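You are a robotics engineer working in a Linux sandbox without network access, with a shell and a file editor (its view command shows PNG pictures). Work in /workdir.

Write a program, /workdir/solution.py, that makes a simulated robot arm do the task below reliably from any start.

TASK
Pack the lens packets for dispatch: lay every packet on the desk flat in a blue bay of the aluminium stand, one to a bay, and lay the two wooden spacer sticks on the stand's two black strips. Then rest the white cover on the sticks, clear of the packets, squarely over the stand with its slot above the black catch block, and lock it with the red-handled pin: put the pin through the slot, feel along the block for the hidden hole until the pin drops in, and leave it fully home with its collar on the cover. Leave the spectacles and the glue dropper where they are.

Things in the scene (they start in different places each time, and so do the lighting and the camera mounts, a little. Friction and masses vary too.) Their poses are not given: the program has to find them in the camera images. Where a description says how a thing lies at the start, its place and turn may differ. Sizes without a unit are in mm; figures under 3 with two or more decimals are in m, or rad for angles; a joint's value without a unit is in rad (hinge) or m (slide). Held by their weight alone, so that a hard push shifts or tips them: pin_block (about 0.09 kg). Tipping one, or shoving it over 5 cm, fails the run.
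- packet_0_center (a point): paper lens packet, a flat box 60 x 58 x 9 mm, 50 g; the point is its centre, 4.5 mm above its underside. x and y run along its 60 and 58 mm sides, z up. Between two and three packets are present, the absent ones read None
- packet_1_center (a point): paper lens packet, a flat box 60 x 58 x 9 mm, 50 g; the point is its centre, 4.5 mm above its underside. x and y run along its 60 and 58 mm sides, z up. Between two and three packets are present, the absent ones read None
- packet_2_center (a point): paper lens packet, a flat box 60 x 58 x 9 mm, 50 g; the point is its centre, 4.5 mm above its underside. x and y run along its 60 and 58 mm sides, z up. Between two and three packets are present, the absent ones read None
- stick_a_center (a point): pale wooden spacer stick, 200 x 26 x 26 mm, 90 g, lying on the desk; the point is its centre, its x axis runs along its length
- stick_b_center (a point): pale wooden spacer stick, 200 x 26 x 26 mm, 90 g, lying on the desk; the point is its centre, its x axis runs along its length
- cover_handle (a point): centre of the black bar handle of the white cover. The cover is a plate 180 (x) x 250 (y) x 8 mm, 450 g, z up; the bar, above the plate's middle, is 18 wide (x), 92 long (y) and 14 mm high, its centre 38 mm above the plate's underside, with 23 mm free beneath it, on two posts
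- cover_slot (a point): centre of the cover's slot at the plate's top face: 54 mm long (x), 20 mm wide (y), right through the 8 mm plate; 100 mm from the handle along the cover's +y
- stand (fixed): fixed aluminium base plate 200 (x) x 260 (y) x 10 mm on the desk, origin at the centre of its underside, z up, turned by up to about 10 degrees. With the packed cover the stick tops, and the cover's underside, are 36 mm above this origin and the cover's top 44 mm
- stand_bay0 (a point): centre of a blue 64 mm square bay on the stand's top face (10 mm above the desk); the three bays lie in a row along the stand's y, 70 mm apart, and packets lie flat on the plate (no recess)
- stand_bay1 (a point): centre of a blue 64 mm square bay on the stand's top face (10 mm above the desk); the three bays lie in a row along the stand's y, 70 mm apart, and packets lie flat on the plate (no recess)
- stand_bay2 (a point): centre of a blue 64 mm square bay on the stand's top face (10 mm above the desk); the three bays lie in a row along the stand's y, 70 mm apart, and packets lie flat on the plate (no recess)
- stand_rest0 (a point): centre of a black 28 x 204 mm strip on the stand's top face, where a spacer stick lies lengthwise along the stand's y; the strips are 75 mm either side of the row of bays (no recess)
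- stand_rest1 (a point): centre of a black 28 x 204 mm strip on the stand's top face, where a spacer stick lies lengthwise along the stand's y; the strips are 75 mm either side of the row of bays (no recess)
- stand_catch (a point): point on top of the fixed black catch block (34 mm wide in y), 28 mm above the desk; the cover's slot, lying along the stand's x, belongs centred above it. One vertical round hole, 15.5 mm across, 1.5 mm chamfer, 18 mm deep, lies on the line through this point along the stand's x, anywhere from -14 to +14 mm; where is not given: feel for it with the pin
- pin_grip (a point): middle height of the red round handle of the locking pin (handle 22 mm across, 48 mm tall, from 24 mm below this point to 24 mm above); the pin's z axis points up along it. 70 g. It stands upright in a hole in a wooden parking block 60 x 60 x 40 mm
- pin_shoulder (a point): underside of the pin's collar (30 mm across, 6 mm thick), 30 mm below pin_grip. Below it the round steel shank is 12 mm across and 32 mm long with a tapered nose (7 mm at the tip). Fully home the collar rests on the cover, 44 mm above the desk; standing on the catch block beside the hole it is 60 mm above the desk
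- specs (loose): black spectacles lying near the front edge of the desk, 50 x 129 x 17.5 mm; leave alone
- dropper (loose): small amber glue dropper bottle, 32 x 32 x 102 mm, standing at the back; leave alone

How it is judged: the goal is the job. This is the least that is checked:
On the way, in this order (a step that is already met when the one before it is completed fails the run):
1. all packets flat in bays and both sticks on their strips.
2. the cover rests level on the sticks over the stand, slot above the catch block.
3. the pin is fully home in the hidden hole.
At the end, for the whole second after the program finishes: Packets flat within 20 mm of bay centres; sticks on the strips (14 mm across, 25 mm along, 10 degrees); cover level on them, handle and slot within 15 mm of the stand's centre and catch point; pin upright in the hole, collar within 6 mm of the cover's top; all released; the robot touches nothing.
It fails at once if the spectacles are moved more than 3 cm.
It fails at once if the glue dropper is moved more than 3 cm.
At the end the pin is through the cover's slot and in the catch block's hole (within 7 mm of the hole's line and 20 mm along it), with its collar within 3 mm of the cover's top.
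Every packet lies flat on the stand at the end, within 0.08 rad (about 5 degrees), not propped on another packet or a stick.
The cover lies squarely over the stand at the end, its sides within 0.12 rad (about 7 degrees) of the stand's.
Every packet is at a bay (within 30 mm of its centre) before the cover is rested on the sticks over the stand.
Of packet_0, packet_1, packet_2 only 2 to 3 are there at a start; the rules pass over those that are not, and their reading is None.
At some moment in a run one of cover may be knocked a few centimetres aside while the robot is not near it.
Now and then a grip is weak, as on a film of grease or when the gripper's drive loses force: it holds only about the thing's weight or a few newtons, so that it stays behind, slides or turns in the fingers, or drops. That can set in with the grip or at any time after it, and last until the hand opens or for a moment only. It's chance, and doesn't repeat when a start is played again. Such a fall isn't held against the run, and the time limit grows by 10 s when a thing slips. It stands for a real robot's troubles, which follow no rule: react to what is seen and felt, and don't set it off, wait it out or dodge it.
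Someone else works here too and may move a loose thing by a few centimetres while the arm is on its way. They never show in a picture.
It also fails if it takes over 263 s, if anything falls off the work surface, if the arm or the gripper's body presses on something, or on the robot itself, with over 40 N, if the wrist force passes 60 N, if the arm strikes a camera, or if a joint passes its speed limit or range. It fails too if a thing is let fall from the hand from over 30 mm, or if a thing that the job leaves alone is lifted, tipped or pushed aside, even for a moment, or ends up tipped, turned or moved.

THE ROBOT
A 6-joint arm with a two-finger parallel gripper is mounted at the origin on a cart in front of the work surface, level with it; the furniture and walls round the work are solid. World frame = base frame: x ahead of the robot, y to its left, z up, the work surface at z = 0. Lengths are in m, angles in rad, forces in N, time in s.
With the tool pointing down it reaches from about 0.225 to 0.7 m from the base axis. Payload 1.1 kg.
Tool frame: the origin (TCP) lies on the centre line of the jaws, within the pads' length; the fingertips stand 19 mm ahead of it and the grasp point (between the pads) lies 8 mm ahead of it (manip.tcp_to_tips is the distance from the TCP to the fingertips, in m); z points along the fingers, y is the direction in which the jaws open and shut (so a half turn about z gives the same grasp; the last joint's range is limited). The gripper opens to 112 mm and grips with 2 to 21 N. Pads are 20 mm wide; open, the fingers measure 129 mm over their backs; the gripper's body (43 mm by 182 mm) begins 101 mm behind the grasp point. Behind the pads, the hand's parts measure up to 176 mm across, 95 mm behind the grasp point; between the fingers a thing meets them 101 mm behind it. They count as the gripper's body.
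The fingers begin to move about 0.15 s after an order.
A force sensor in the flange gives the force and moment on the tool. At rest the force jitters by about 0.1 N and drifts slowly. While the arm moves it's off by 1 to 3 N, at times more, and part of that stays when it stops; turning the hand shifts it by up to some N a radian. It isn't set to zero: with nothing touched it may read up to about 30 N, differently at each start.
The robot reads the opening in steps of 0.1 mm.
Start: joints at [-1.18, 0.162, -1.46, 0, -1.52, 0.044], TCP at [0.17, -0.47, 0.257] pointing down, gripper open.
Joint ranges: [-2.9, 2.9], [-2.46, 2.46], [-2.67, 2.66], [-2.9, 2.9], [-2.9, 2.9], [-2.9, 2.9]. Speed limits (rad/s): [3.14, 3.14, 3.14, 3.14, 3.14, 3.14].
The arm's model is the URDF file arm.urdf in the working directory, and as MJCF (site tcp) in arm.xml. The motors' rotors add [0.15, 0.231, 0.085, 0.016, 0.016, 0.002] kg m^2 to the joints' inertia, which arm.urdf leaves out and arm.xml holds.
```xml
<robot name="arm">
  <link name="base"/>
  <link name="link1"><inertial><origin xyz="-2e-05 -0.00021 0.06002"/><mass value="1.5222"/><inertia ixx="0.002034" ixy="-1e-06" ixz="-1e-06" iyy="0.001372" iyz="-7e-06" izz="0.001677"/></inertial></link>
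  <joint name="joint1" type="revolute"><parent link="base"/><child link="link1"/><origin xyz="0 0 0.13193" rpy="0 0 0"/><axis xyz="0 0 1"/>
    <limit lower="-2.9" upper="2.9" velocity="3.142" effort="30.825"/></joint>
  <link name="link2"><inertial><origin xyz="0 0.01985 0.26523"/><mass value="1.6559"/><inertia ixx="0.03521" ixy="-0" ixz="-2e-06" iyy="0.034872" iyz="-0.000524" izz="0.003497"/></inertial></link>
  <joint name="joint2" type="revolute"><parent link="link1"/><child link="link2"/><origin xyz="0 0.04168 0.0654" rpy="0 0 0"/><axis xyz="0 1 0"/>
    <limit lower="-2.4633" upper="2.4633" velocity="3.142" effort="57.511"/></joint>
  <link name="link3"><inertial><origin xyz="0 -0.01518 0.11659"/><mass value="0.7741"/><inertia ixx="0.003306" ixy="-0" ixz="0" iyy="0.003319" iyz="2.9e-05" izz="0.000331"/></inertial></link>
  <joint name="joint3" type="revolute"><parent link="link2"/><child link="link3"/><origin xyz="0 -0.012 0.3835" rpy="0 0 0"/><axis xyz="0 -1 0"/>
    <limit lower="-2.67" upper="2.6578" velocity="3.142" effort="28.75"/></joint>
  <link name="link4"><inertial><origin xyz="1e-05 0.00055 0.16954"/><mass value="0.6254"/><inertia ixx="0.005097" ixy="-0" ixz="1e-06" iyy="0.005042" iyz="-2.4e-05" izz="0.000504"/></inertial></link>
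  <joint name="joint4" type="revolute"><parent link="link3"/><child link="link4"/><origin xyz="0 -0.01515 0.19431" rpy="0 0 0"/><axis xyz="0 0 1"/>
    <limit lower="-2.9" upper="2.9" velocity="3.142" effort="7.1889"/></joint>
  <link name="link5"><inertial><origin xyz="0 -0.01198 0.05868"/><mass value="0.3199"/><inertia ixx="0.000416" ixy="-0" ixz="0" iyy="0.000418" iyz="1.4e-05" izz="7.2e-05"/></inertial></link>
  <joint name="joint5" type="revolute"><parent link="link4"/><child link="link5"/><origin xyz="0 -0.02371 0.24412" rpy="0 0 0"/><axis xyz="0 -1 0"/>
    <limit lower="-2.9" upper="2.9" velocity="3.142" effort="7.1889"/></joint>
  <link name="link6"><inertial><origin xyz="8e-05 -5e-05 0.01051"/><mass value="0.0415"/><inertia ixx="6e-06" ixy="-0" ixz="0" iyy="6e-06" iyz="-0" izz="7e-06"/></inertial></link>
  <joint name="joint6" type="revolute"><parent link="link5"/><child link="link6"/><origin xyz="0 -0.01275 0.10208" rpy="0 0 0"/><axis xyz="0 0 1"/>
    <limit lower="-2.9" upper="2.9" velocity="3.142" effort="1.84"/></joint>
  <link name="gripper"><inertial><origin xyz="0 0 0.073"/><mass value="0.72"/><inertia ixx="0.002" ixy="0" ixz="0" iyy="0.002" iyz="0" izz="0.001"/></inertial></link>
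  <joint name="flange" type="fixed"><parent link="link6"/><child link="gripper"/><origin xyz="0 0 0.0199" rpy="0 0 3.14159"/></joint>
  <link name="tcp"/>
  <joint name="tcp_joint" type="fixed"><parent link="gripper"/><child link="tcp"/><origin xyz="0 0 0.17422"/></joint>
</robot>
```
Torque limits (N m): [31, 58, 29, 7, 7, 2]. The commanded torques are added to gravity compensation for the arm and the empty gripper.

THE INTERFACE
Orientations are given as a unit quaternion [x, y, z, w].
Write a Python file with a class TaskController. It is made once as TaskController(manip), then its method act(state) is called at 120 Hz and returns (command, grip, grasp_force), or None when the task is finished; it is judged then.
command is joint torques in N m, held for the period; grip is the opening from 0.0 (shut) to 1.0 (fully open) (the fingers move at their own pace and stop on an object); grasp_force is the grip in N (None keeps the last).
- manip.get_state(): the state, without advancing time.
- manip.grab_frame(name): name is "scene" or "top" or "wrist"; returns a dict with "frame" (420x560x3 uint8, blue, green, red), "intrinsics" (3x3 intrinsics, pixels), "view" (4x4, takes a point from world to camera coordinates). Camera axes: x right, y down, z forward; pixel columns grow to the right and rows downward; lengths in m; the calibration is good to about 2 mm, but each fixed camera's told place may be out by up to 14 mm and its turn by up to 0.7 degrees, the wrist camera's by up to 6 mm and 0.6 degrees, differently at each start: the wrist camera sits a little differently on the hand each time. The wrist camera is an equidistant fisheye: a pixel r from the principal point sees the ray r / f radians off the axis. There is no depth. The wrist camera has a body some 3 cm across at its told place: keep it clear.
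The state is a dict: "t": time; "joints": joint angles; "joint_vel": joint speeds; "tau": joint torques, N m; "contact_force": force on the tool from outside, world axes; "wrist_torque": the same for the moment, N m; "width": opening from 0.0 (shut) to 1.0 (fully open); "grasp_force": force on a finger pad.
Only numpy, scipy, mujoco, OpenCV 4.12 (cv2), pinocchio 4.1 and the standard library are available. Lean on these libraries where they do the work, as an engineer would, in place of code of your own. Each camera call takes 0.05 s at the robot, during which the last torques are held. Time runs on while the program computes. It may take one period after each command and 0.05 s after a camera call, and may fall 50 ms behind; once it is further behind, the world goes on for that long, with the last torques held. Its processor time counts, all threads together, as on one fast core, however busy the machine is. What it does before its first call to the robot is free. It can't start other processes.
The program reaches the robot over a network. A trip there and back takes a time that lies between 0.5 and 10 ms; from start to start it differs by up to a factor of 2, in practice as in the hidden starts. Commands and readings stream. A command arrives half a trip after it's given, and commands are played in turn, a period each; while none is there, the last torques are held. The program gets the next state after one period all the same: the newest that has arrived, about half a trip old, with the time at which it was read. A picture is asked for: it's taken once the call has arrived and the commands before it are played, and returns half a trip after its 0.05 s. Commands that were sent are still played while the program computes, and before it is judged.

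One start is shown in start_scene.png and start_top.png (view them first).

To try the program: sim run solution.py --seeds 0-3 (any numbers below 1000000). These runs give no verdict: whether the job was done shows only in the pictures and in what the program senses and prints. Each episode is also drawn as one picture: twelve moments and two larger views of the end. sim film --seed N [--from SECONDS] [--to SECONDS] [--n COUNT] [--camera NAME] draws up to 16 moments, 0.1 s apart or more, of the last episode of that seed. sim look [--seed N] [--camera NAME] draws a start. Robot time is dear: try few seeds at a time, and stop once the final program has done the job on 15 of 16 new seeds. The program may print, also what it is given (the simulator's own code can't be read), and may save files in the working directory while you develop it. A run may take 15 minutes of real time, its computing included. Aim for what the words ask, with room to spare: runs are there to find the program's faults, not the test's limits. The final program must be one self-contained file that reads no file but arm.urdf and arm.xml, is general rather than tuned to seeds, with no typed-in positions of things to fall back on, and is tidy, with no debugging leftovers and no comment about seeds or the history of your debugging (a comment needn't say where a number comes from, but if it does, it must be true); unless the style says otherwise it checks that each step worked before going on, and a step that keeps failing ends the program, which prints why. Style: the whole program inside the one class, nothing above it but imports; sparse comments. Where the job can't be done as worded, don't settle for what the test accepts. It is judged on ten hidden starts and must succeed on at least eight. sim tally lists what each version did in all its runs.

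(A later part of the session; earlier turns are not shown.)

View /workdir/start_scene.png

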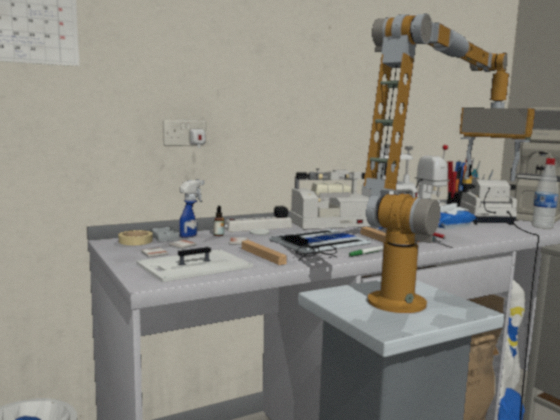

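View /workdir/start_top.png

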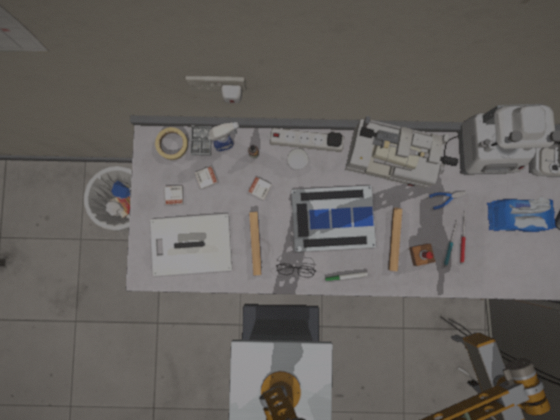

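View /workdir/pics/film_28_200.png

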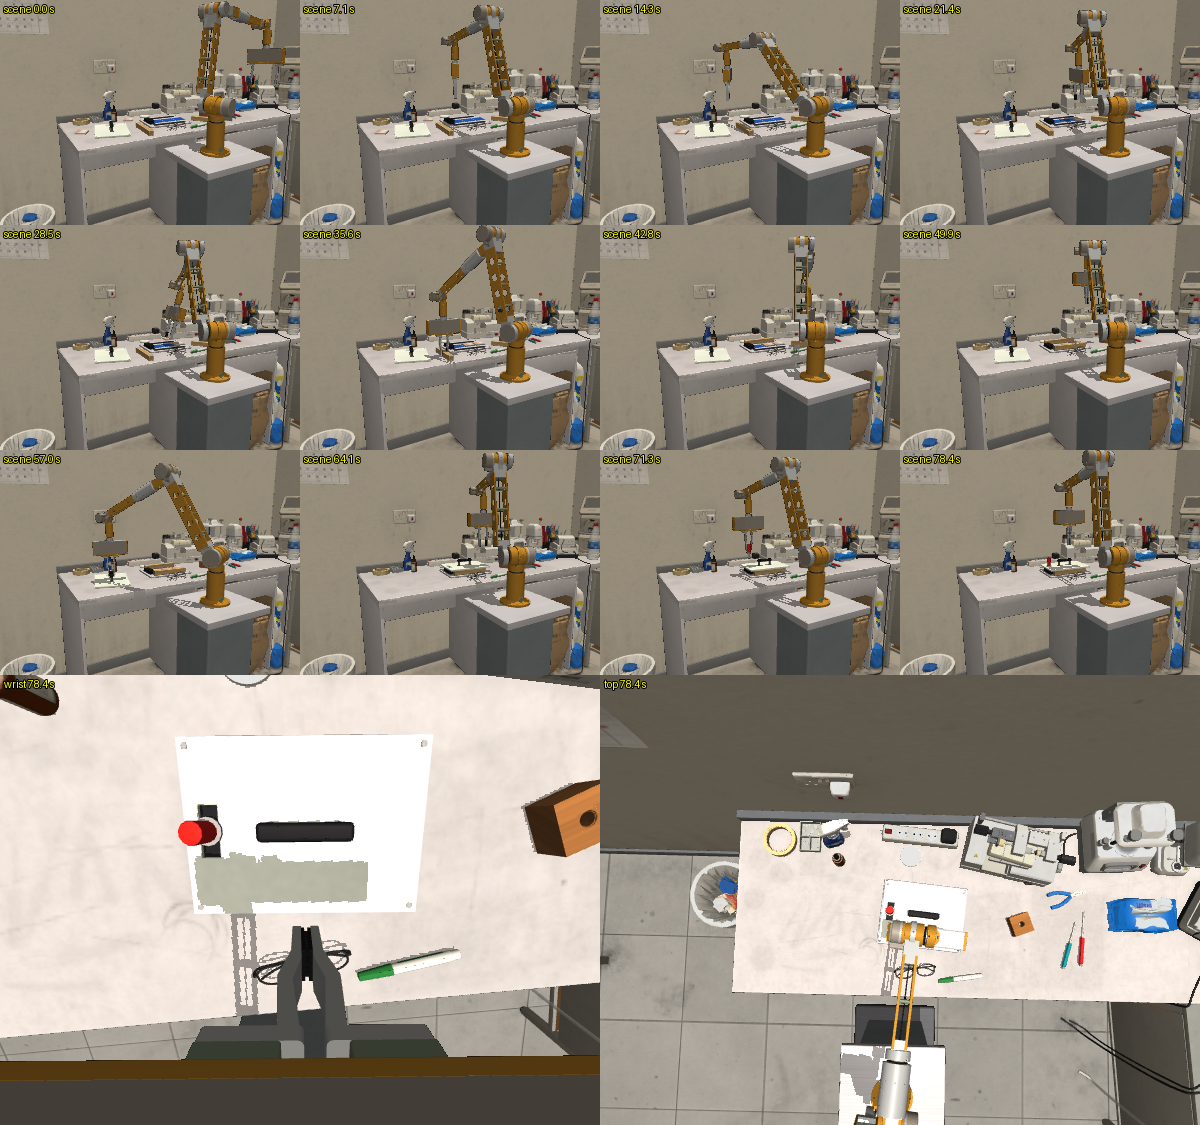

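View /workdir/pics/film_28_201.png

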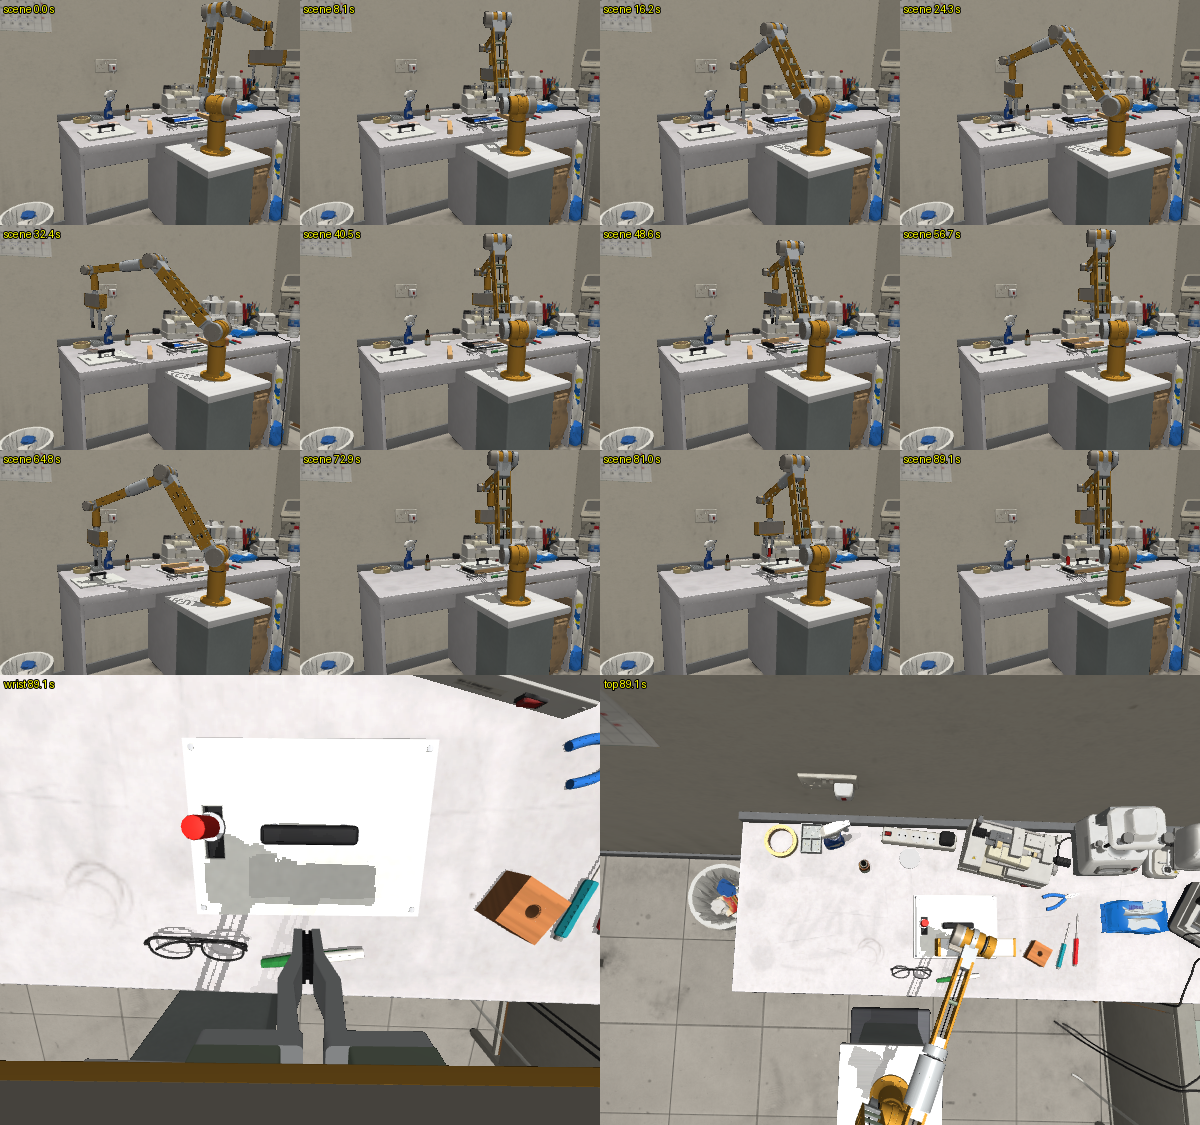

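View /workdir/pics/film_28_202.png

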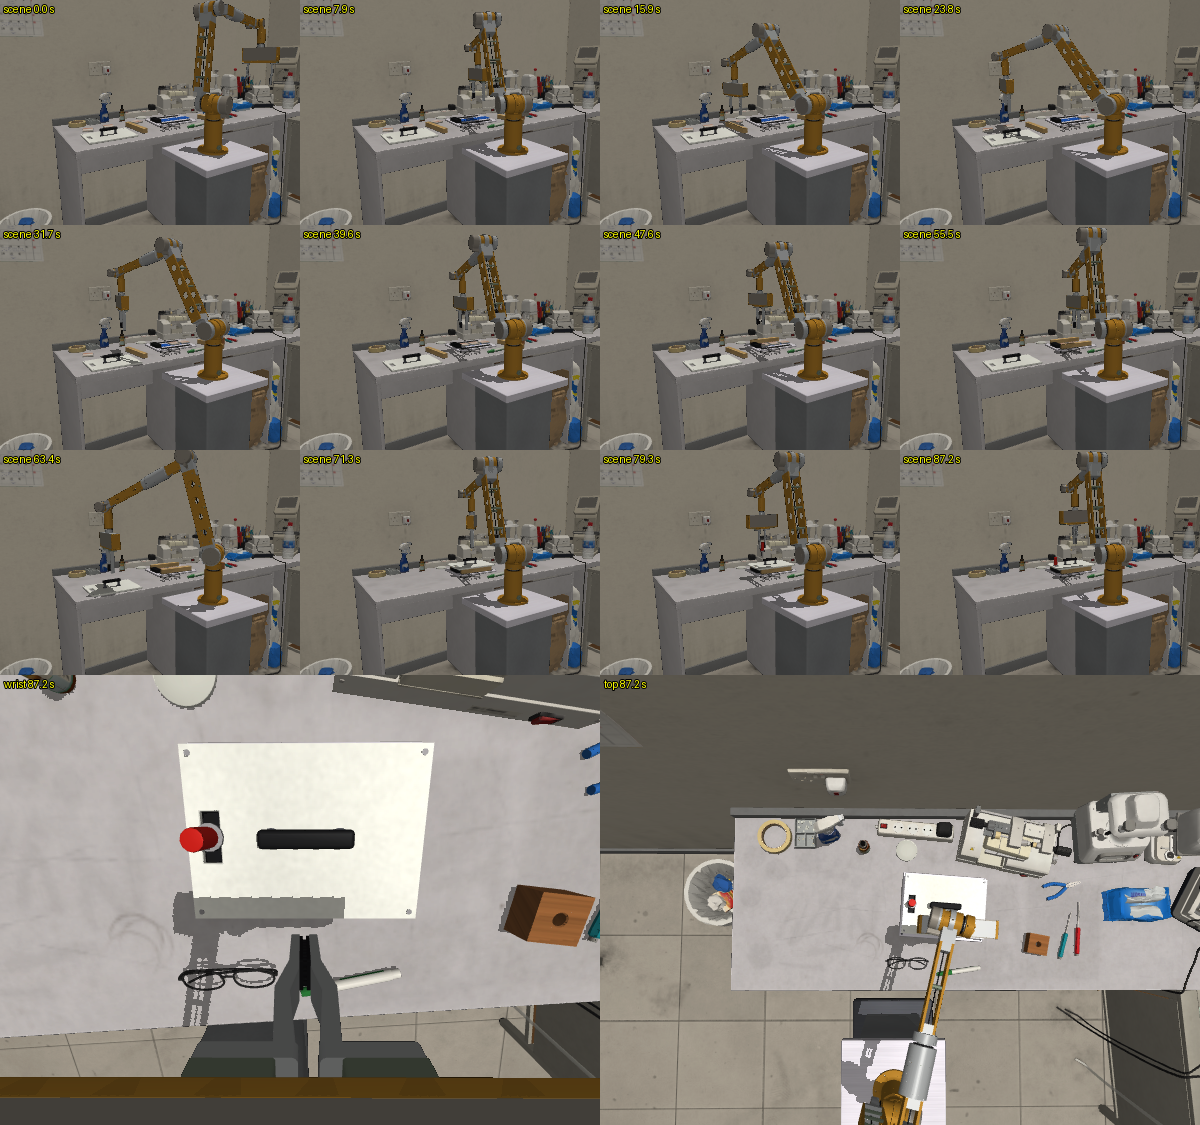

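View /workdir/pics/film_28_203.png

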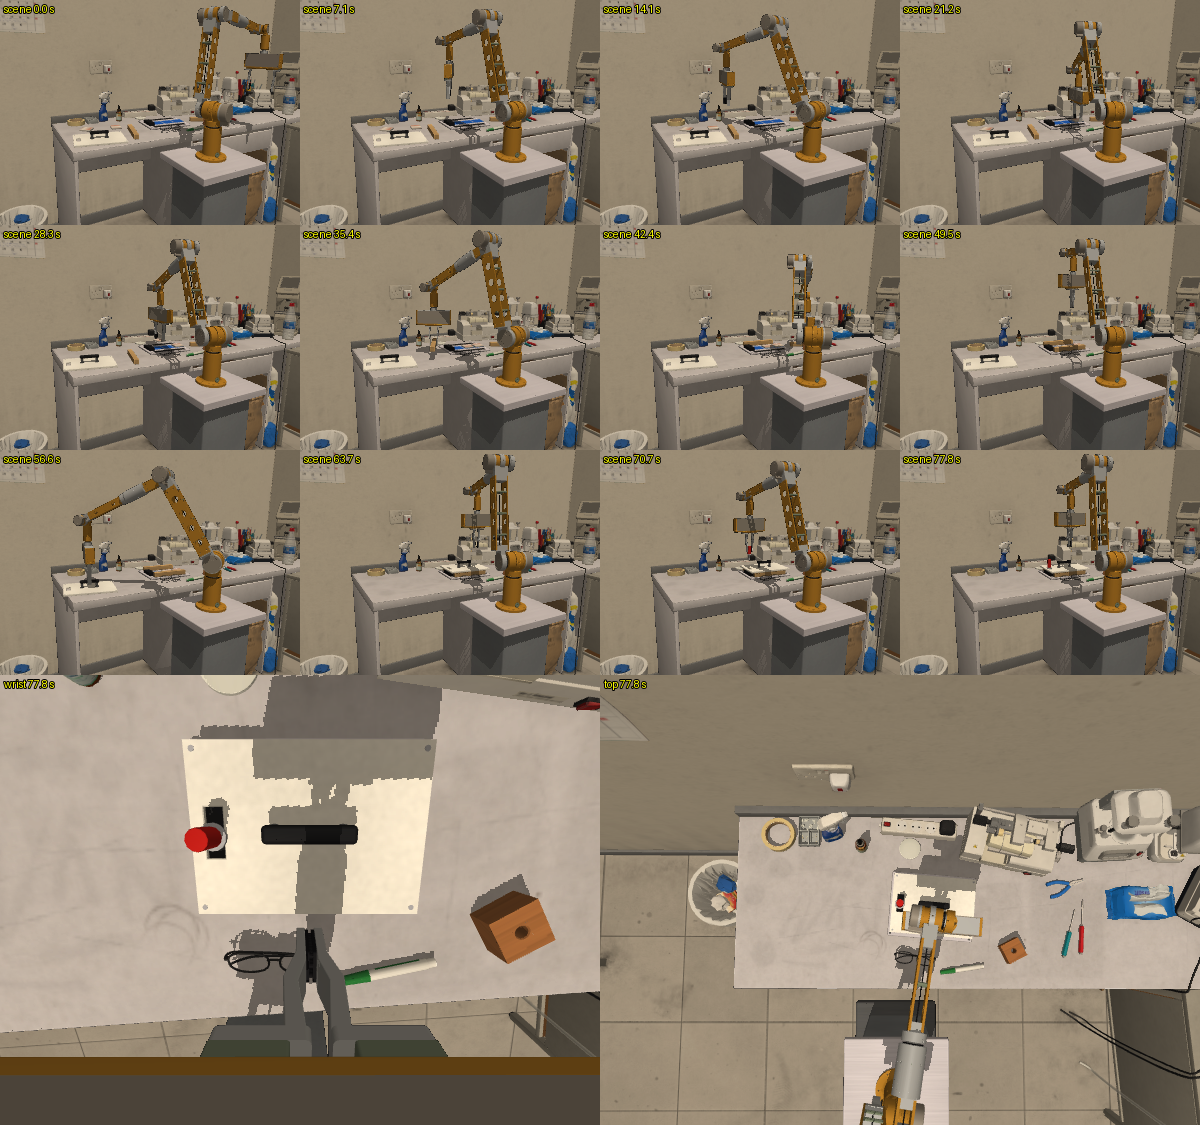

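```bash
cd /workdir && sim run solution.py --seeds 204-209
```

```text
seed 204: ran (84.23 s, 2.12 s of it while the program computed)
  peaks (forces smoothed over 0.04 s; joint_speed as a share of its limit): {'wrist_N': 6.4, 'joint_speed': 0.62}; upsets: ['cover knocked at 51.3 s']
  printed:
    [ 12.2 s] found 2 packets, both sticks, the cover and the pin
    [ 12.2 s] moving a packet
    [ 20.8 s] moving a packet
    [ 31.5 s] moving a stick
    [ 39.2 s] moving a stick
    [ 53.8 s] 2 packets and both sticks are in place
    [ 53.8 s] moving a cover
    [ 65.2 s] the cover is seated
    [ 65.2 s] fetching the pin
    [ 80.1 s] the pin dropped in -6 mm along the block
    [ 82.7 s] done: packed, covered and locked
seed 205: ran (78.41 s, 2.19 s of it while the program computed)
  peaks (forces smoothed over 0.04 s; joint_speed as a share of its limit): {'wrist_N': 6.8, 'joint_speed': 0.63}; upsets: ['packet_0 was moved 21 mm at 14.8 s', 'cover knocked at 45.4 s']
  printed:
    [ 12.1 s] found 2 packets, both sticks, the cover and the pin
    [ 12.1 s] moving a packet
    [ 21.1 s] moving a packet
    [ 30.8 s] moving a stick
    [ 38.5 s] moving a stick
    [ 52.7 s] 2 packets and both sticks are in place
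    [ 52.7 s] moving a cover
    [ 63.7 s] the cover is seated
    [ 63.7 s] fetching the pin
    [ 74.2 s] the pin dropped in +0 mm along the block
    [ 76.9 s] done: packed, covered and locked
seed 206: ran (115.79 s, 2.65 s of it while the program computed)
  peaks (forces smoothed over 0.04 s; joint_speed as a share of its limit): {'wrist_N': 5.9, 'joint_speed': 0.62}; upsets: ['packet_0 was moved 22 mm at 14.3 s', 'cover knocked at 53.0 s']
  printed:
    [ 12.1 s] found 3 packets, both sticks, the cover and the pin
    [ 12.1 s] moving a packet
    [ 21.4 s] moving a packet
    [ 26.5 s] the packet is held too weakly to lift
    [ 33.7 s] moving a packet
    [ 42.3 s] moving a packet
    [ 52.9 s] moving a stick
    [ 61.6 s] moving a stick
    [ 74.8 s] 3 packets and both sticks are in place
    [ 74.8 s] moving a cover
    [ 85.3 s] the cover is seated
    [ 85.3 s] fetching the pin
    [ 90.4 s] the pin is held too weakly to lift
    [ 97.5 s] the cover is seated
    [ 97.5 s] fetching the pin
    [111.7 s] the pin dropped in +6 mm along the block
    [114.3 s] done: packed, covered and locked
seed 207: ran (79.72 s, 2.11 s of it while the program computed)
  peaks (forces smoothed over 0.04 s; joint_speed as a share of its limit): {'wrist_N': 6.02, 'joint_speed': 0.62}; upsets: ['packet_0 was moved 16 mm at 4.8 s', 'cover knocked at 7.7 s']
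  printed:
    [ 12.2 s] found 2 packets, both sticks, the cover and the pin
    [ 12.2 s] moving a packet
    [ 21.5 s] moving a packet
    [ 30.8 s] moving a stick
    [ 38.4 s] moving a stick
    [ 51.9 s] 2 packets and both sticks are in place
    [ 51.9 s] moving a cover
    [ 63.2 s] the cover is seated
    [ 63.2 s] fetching the pin
    [ 75.5 s] the pin dropped in +6 mm along the block
    [ 78.1 s] done: packed, covered and locked
seed 208: ran (82.98 s, 1.87 s of it while the program computed)
  peaks (forces smoothed over 0.04 s; joint_speed as a share of its limit): {'wrist_N': 6.68, 'joint_speed': 0.63}; upsets: ['cover knocked at 40.9 s']
  printed:
    [ 12.2 s] found 2 packets, both sticks, the cover and the pin
    [ 12.2 s] moving a packet
    [ 21.4 s] moving a packet
    [ 30.8 s] moving a stick
    [ 39.5 s] moving a stick
    [ 53.5 s] 2 packets and both sticks are in place
    [ 53.5 s] moving a cover
    [ 65.7 s] the cover is seated
    [ 65.7 s] fetching the pin
    [ 78.9 s] the pin dropped in +12 mm along the block
    [ 81.5 s] done: packed, covered and locked
seed 209: ran (87.55 s, 1.94 s of it while the program computed)
  peaks (forces smoothed over 0.04 s; joint_speed as a share of its limit): {'wrist_N': 7.77, 'joint_speed': 0.62}
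  printed:
    [ 12.2 s] found 3 packets, both sticks, the cover and the pin
    [ 12.2 s] moving a packet
    [ 20.8 s] moving a packet
    [ 30.9 s] moving a packet
    [ 39.6 s] moving a stick
    [ 47.2 s] moving a stick
    [ 61.6 s] 3 packets and both sticks are in place
    [ 61.6 s] moving a cover
    [ 72.6 s] the cover is seated
    [ 72.6 s] fetching the pin
    [ 83.4 s] the pin dropped in +0 mm along the block
    [ 86.0 s] done: packed, covered and locked
seed 204 drawn, picture: /workdir/pics/film_34_204.png
seed 205 drawn, picture: /workdir/pics/film_34_205.png
seed 206 drawn, picture: /workdir/pics/film_34_206.png
seed 207 drawn, picture: /workdir/pics/film_34_207.png
seed 208 drawn, picture: /workdir/pics/film_34_208.png
seed 209 drawn, picture: /workdir/pics/film_34_209.png
6 run
```

```bash
cd /workdir && python -c "
import cv2,numpy as np
r=[cv2.imread(f'pics/film_34_{s}.png')[675:] for s in range(204,210)]
cv2.imwrite('dev/ends.png',cv2.resize(np.vstack([np.hstack(r[i:i+2]) for i in (0,2,4)]),None,fx=.8,fy=.8,interpolation=cv2.INTER_AREA))"; sim tally | tail -2
```

View /workdir/dev/ends.png

```text
version 11, dev/traced.py: 2 runs, on seeds 100,117; peak wrist force 6 N, highest fall 0 mm, largest shift of a thing to be left alone 0 mm
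version 12, solution.py as it stands: 10 runs, on seeds 200-209; peak wrist force 8 N, highest fall 0 mm, largest shift of a thing to be left alone 1 mm
```

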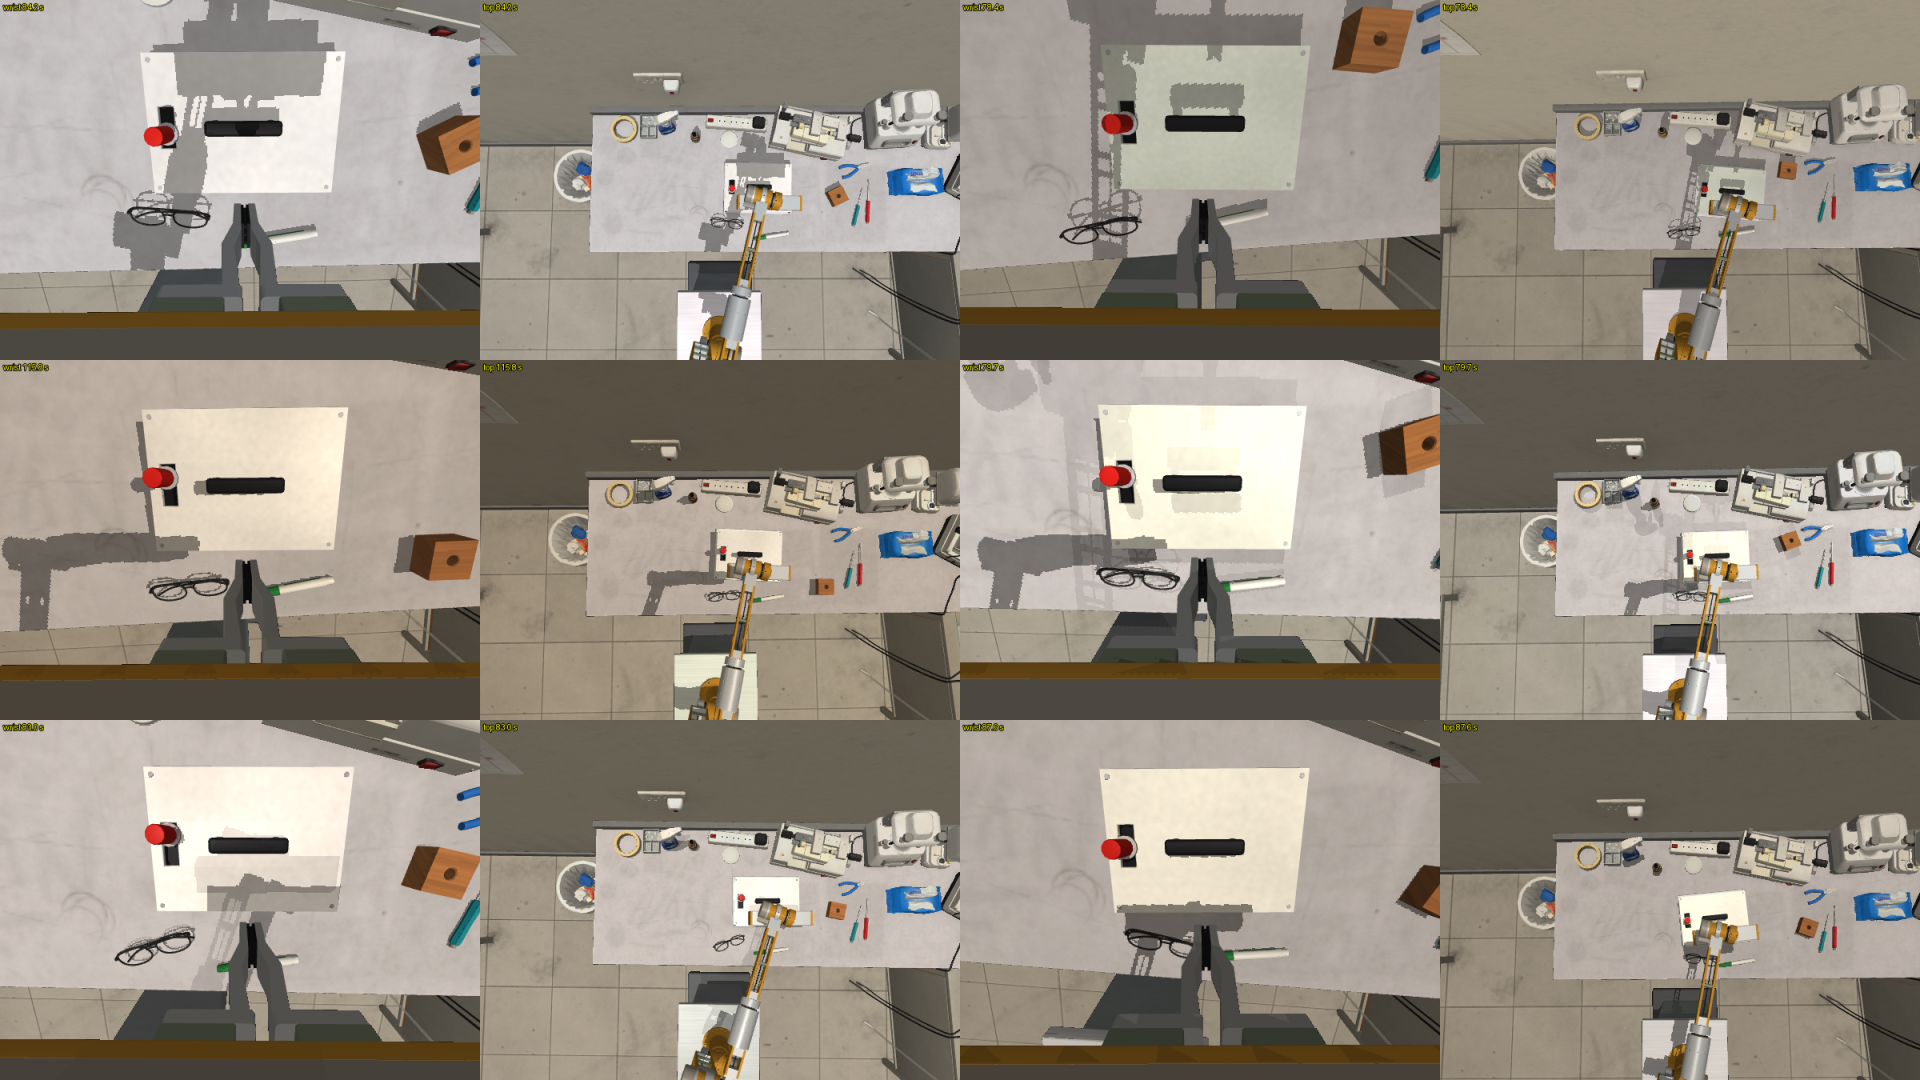

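```bash
cd /workdir && sim run solution.py --seeds 210-215
```

```text
seed 210: ran (95.72 s, 2.37 s of it while the program computed)
  peaks (forces smoothed over 0.04 s; joint_speed as a share of its limit): {'wrist_N': 6.79, 'joint_speed': 0.62}; upsets: ['cover knocked at 19.2 s', 'packet_0 was moved 23 mm at 34.3 s']
  printed:
    [ 12.4 s] found 2 packets, both sticks, the cover and the pin
    [ 12.4 s] moving a packet
    [ 17.5 s] the packet is held too weakly to lift
    [ 24.0 s] moving a packet
    [ 32.5 s] moving a packet
    [ 42.2 s] moving a stick
    [ 50.9 s] moving a stick
    [ 64.4 s] 2 packets and both sticks are in place
    [ 64.4 s] moving a cover
    [ 75.5 s] the cover is seated
    [ 75.5 s] fetching the pin
    [ 91.6 s] the pin dropped in -12 mm along the block
    [ 94.2 s] done: packed, covered and locked
seed 211: ran (94.49 s, 2.44 s of it while the program computed)
  peaks (forces smoothed over 0.04 s; joint_speed as a share of its limit): {'wrist_N': 6.59, 'joint_speed': 0.62}; upsets: ['packet_0 was moved 22 mm at 7.0 s', 'cover knocked at 19.0 s']
  printed:
    [ 12.5 s] found 3 packets, both sticks, the cover and the pin
    [ 12.5 s] moving a packet
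    [ 15.6 s] could not line up with the packet
    [ 21.8 s] moving a packet
    [ 29.4 s] moving a packet
    [ 38.3 s] moving a packet
    [ 47.2 s] moving a stick
    [ 54.9 s] moving a stick
    [ 68.6 s] 3 packets and both sticks are in place
    [ 68.6 s] moving a cover
    [ 79.7 s] the cover is seated
    [ 79.7 s] fetching the pin
    [ 90.4 s] the pin dropped in +0 mm along the block
    [ 93.0 s] done: packed, covered and locked
seed 212: ran (86.16 s, 3.96 s of it while the program computed)
  peaks (forces smoothed over 0.04 s; joint_speed as a share of its limit): {'wrist_N': 6.77, 'joint_speed': 0.62}
  printed:
    [ 12.6 s] found 2 packets, both sticks, the cover and the pin
    [ 12.6 s] moving a packet
    [ 23.9 s] moving a packet
    [ 32.5 s] moving a stick
    [ 40.9 s] moving a stick
    [ 54.3 s] 2 packets and both sticks are in place
    [ 54.3 s] moving a cover
    [ 66.2 s] the cover is seated
    [ 66.2 s] fetching the pin
    [ 82.0 s] the pin dropped in -6 mm along the block
    [ 84.6 s] done: packed, covered and locked
seed 213: ran (79.47 s, 2.93 s of it while the program computed)
  peaks (forces smoothed over 0.04 s; joint_speed as a share of its limit): {'wrist_N': 6.29, 'joint_speed': 0.62}
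  printed:
    [ 12.3 s] found 2 packets, both sticks, the cover and the pin
    [ 12.3 s] moving a packet
    [ 21.9 s] moving a packet
    [ 33.5 s] moving a stick
    [ 41.0 s] moving a stick
    [ 54.2 s] 2 packets and both sticks are in place
    [ 54.2 s] moving a cover
    [ 64.5 s] the cover is seated
    [ 64.5 s] fetching the pin
    [ 75.3 s] the pin dropped in +0 mm along the block
    [ 77.9 s] done: packed, covered and locked
seed 214: ran (79.23 s, 2.04 s of it while the program computed)
  peaks (forces smoothed over 0.04 s; joint_speed as a share of its limit): {'wrist_N': 6.17, 'joint_speed': 0.63}; upsets: ['packet_0 was moved 24 mm at 6.8 s', 'cover knocked at 20.6 s']
  printed:
    [ 12.5 s] found 2 packets, both sticks, the cover and the pin
    [ 12.5 s] moving a packet
    [ 21.4 s] moving a packet
    [ 30.5 s] moving a stick
    [ 39.1 s] moving a stick
    [ 52.8 s] 2 packets and both sticks are in place
    [ 52.8 s] moving a cover
    [ 64.4 s] the cover is seated
    [ 64.4 s] fetching the pin
    [ 75.1 s] the pin dropped in +0 mm along the block
    [ 77.7 s] done: packed, covered and locked
seed 215: ran (114.87 s, 3.85 s of it while the program computed)
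  peaks (forces smoothed over 0.04 s; joint_speed as a share of its limit): {'wrist_N': 6.05, 'joint_speed': 0.62}; upsets: ['packet_0 was moved 25 mm at 4.5 s', 'cover knocked at 40.0 s']
  printed:
    [ 12.3 s] found 2 packets, both sticks, the cover and the pin
    [ 12.3 s] moving a packet
    [ 17.9 s] the packet is held too weakly to lift
    [ 24.9 s] moving a packet
    [ 32.6 s] moving a packet
    [ 37.6 s] the packet is held too weakly to lift
    [ 45.1 s] moving a packet
    [ 53.7 s] moving a stick
    [ 61.7 s] moving a stick
    [ 75.3 s] 2 packets and both sticks are in place
    [ 75.3 s] moving a cover
    [ 79.8 s] the cover is held too weakly to lift
    [ 89.6 s] 2 packets and both sticks are in place
    [ 89.6 s] moving a cover
    [100.4 s] the cover is seated
    [100.4 s] fetching the pin
    [110.7 s] the pin dropped in +0 mm along the block
    [113.3 s] done: packed, covered and locked
seed 210 drawn, picture: /workdir/pics/film_40_210.png
seed 211 drawn, picture: /workdir/pics/film_40_211.png
seed 212 drawn, picture: /workdir/pics/film_40_212.png
seed 213 drawn, picture: /workdir/pics/film_40_213.png
seed 214 drawn, picture: /workdir/pics/film_40_214.png
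seed 215 drawn, picture: /workdir/pics/film_40_215.png
6 run
```

```bash
cd /workdir && python -c "
import cv2,numpy as np
r=[cv2.imread(f'pics/film_40_{s}.png')[675:] for s in range(210,216)]
cv2.imwrite('dev/ends.png',cv2.resize(np.vstack([np.hstack(r[i:i+2]) for i in (0,2,4)]),None,fx=.8,fy=.8,interpolation=cv2.INTER_AREA))"; sim tally | tail -2; sim film --seed 211 --from 62 --to 69 --n 6 --camera wrist; grep -n "#" solution.py | grep -v -- "-----"
```

View /workdir/dev/ends.png

```text
version 11, dev/traced.py: 2 runs, on seeds 100,117; peak wrist force 6 N, highest fall 0 mm, largest shift of a thing to be left alone 0 mm
version 12, solution.py as it stands: 16 runs, on seeds 200-215; peak wrist force 8 N, highest fall 0 mm, largest shift of a thing to be left alone 1 mm
picture: /workdir/pics/part_2_211.png
22:    # Joints 1 and 5 carry no weight and rattle in their backlash if pulled in too keenly.
183:            # Only the end with the slot shows the black catch block.
328:                    # The spectacles lie in front of the stand's band of the desk, and machines behind it.
475:        # A fallen pin is taken with the hand leaning towards its top, which saves some of the turn to upright.
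658:            # A packet may lie under a stick or the other way round; the upper one is then moved first.
727:        # The bays show how far the overhead camera's told pose is out.
794:        # Height from apparent size is rough: unless clearly raised, the thing rests where it is expected to.
854:        # With the servo off, joint friction keeps the arm still while the picture is taken and studied.
872:        # Finger cross-sections: distance behind the tip, half width, inner face and outer face.
1062:            # A leaning hand can pass near the wrist's singularity, where the joints must turn much faster than it does.
1129:        # The readings lag the commands by about a period, so they are compared with the last reference.
```

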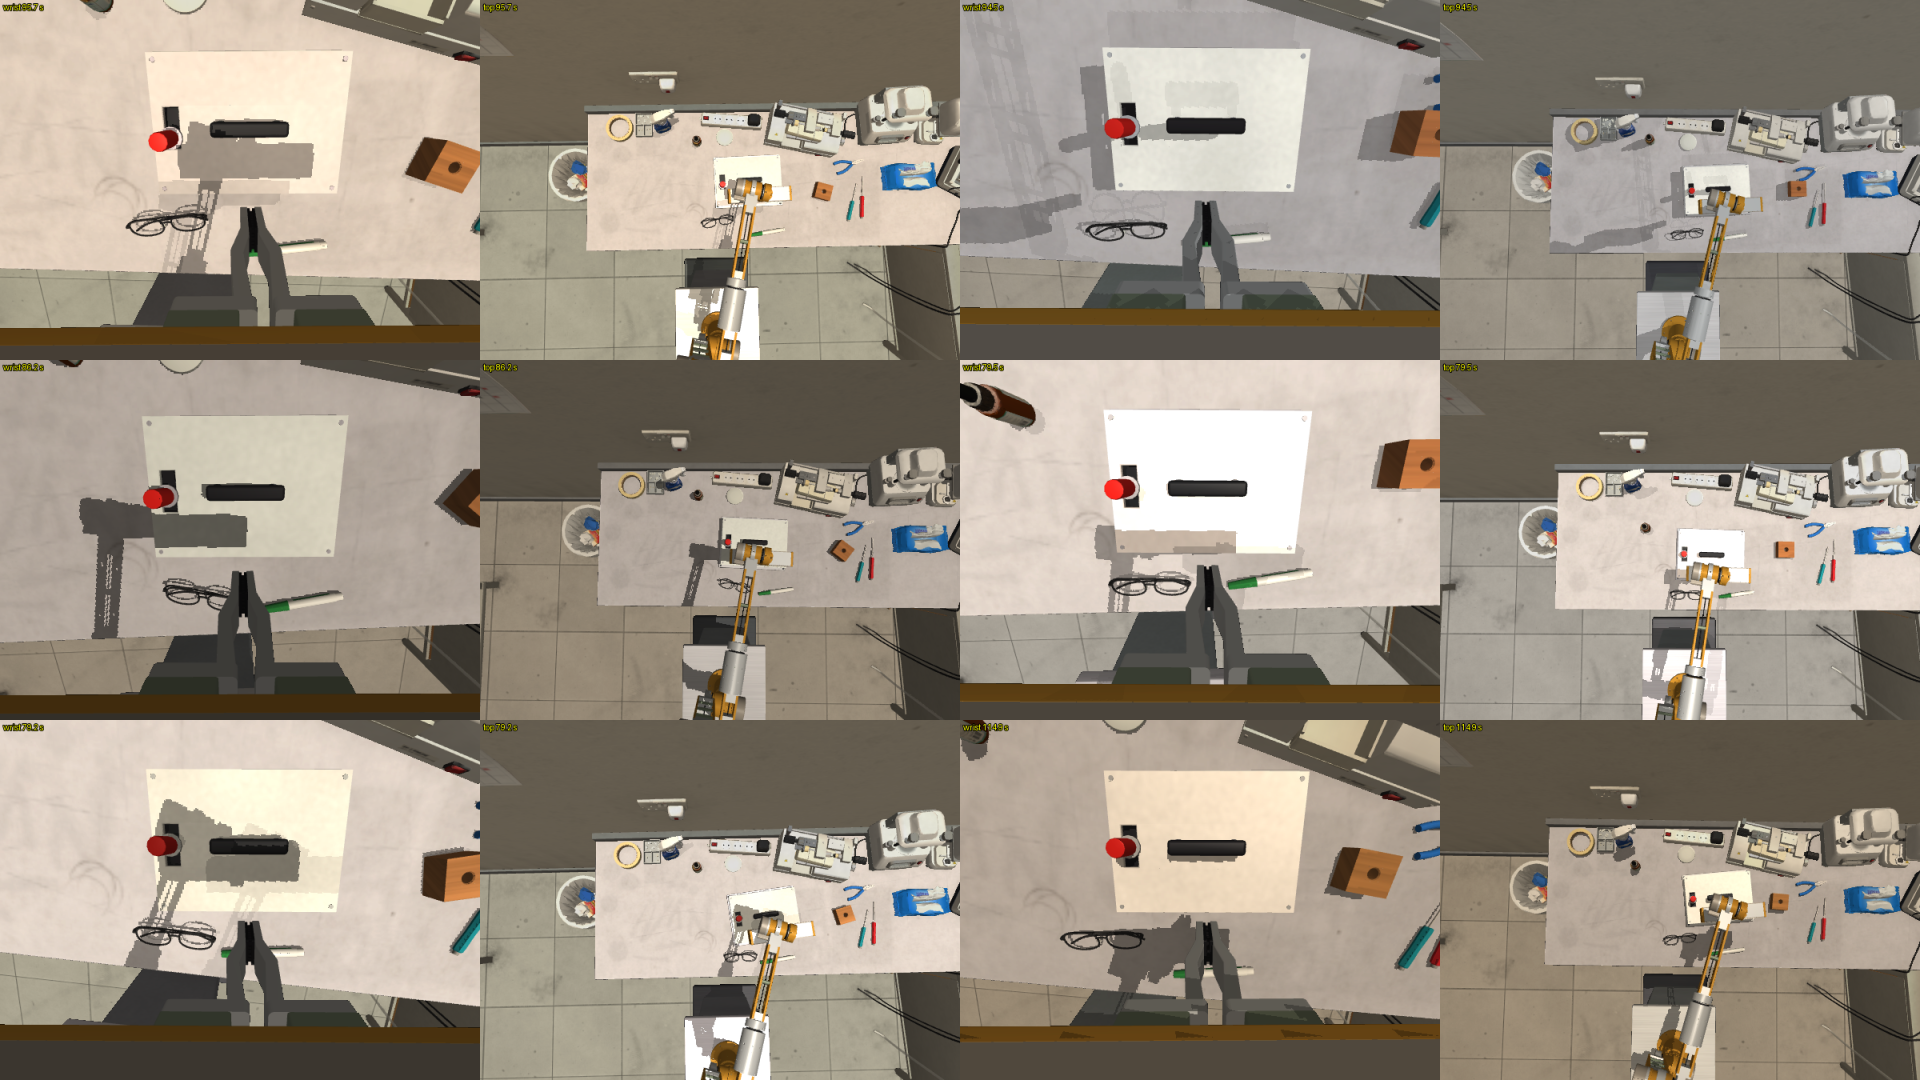

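View /workdir/pics/part_2_211.png

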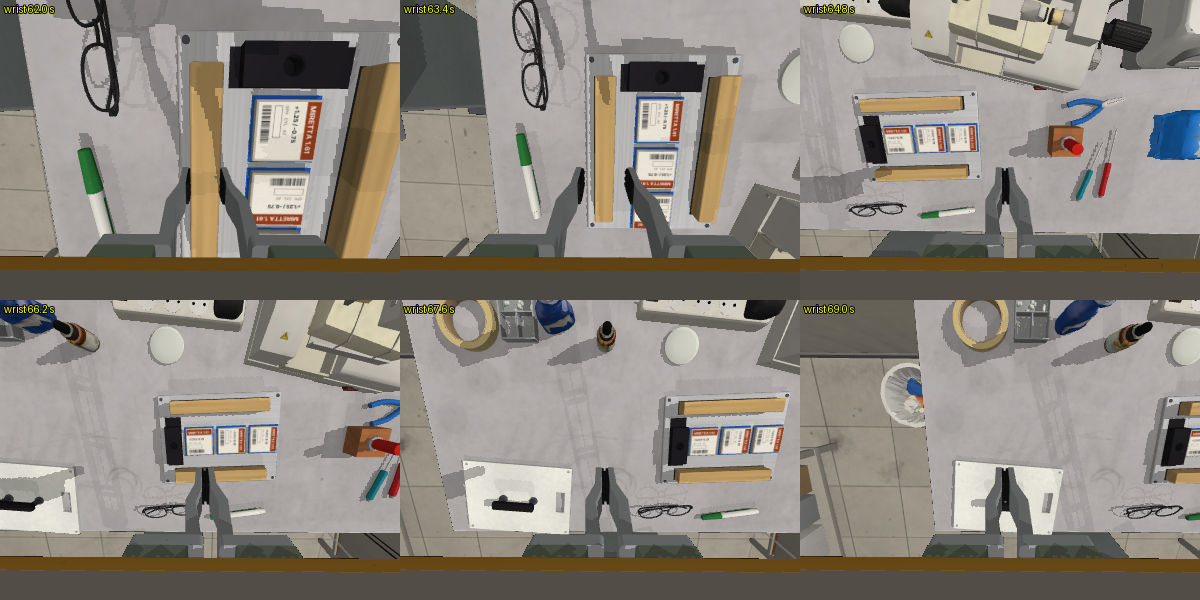

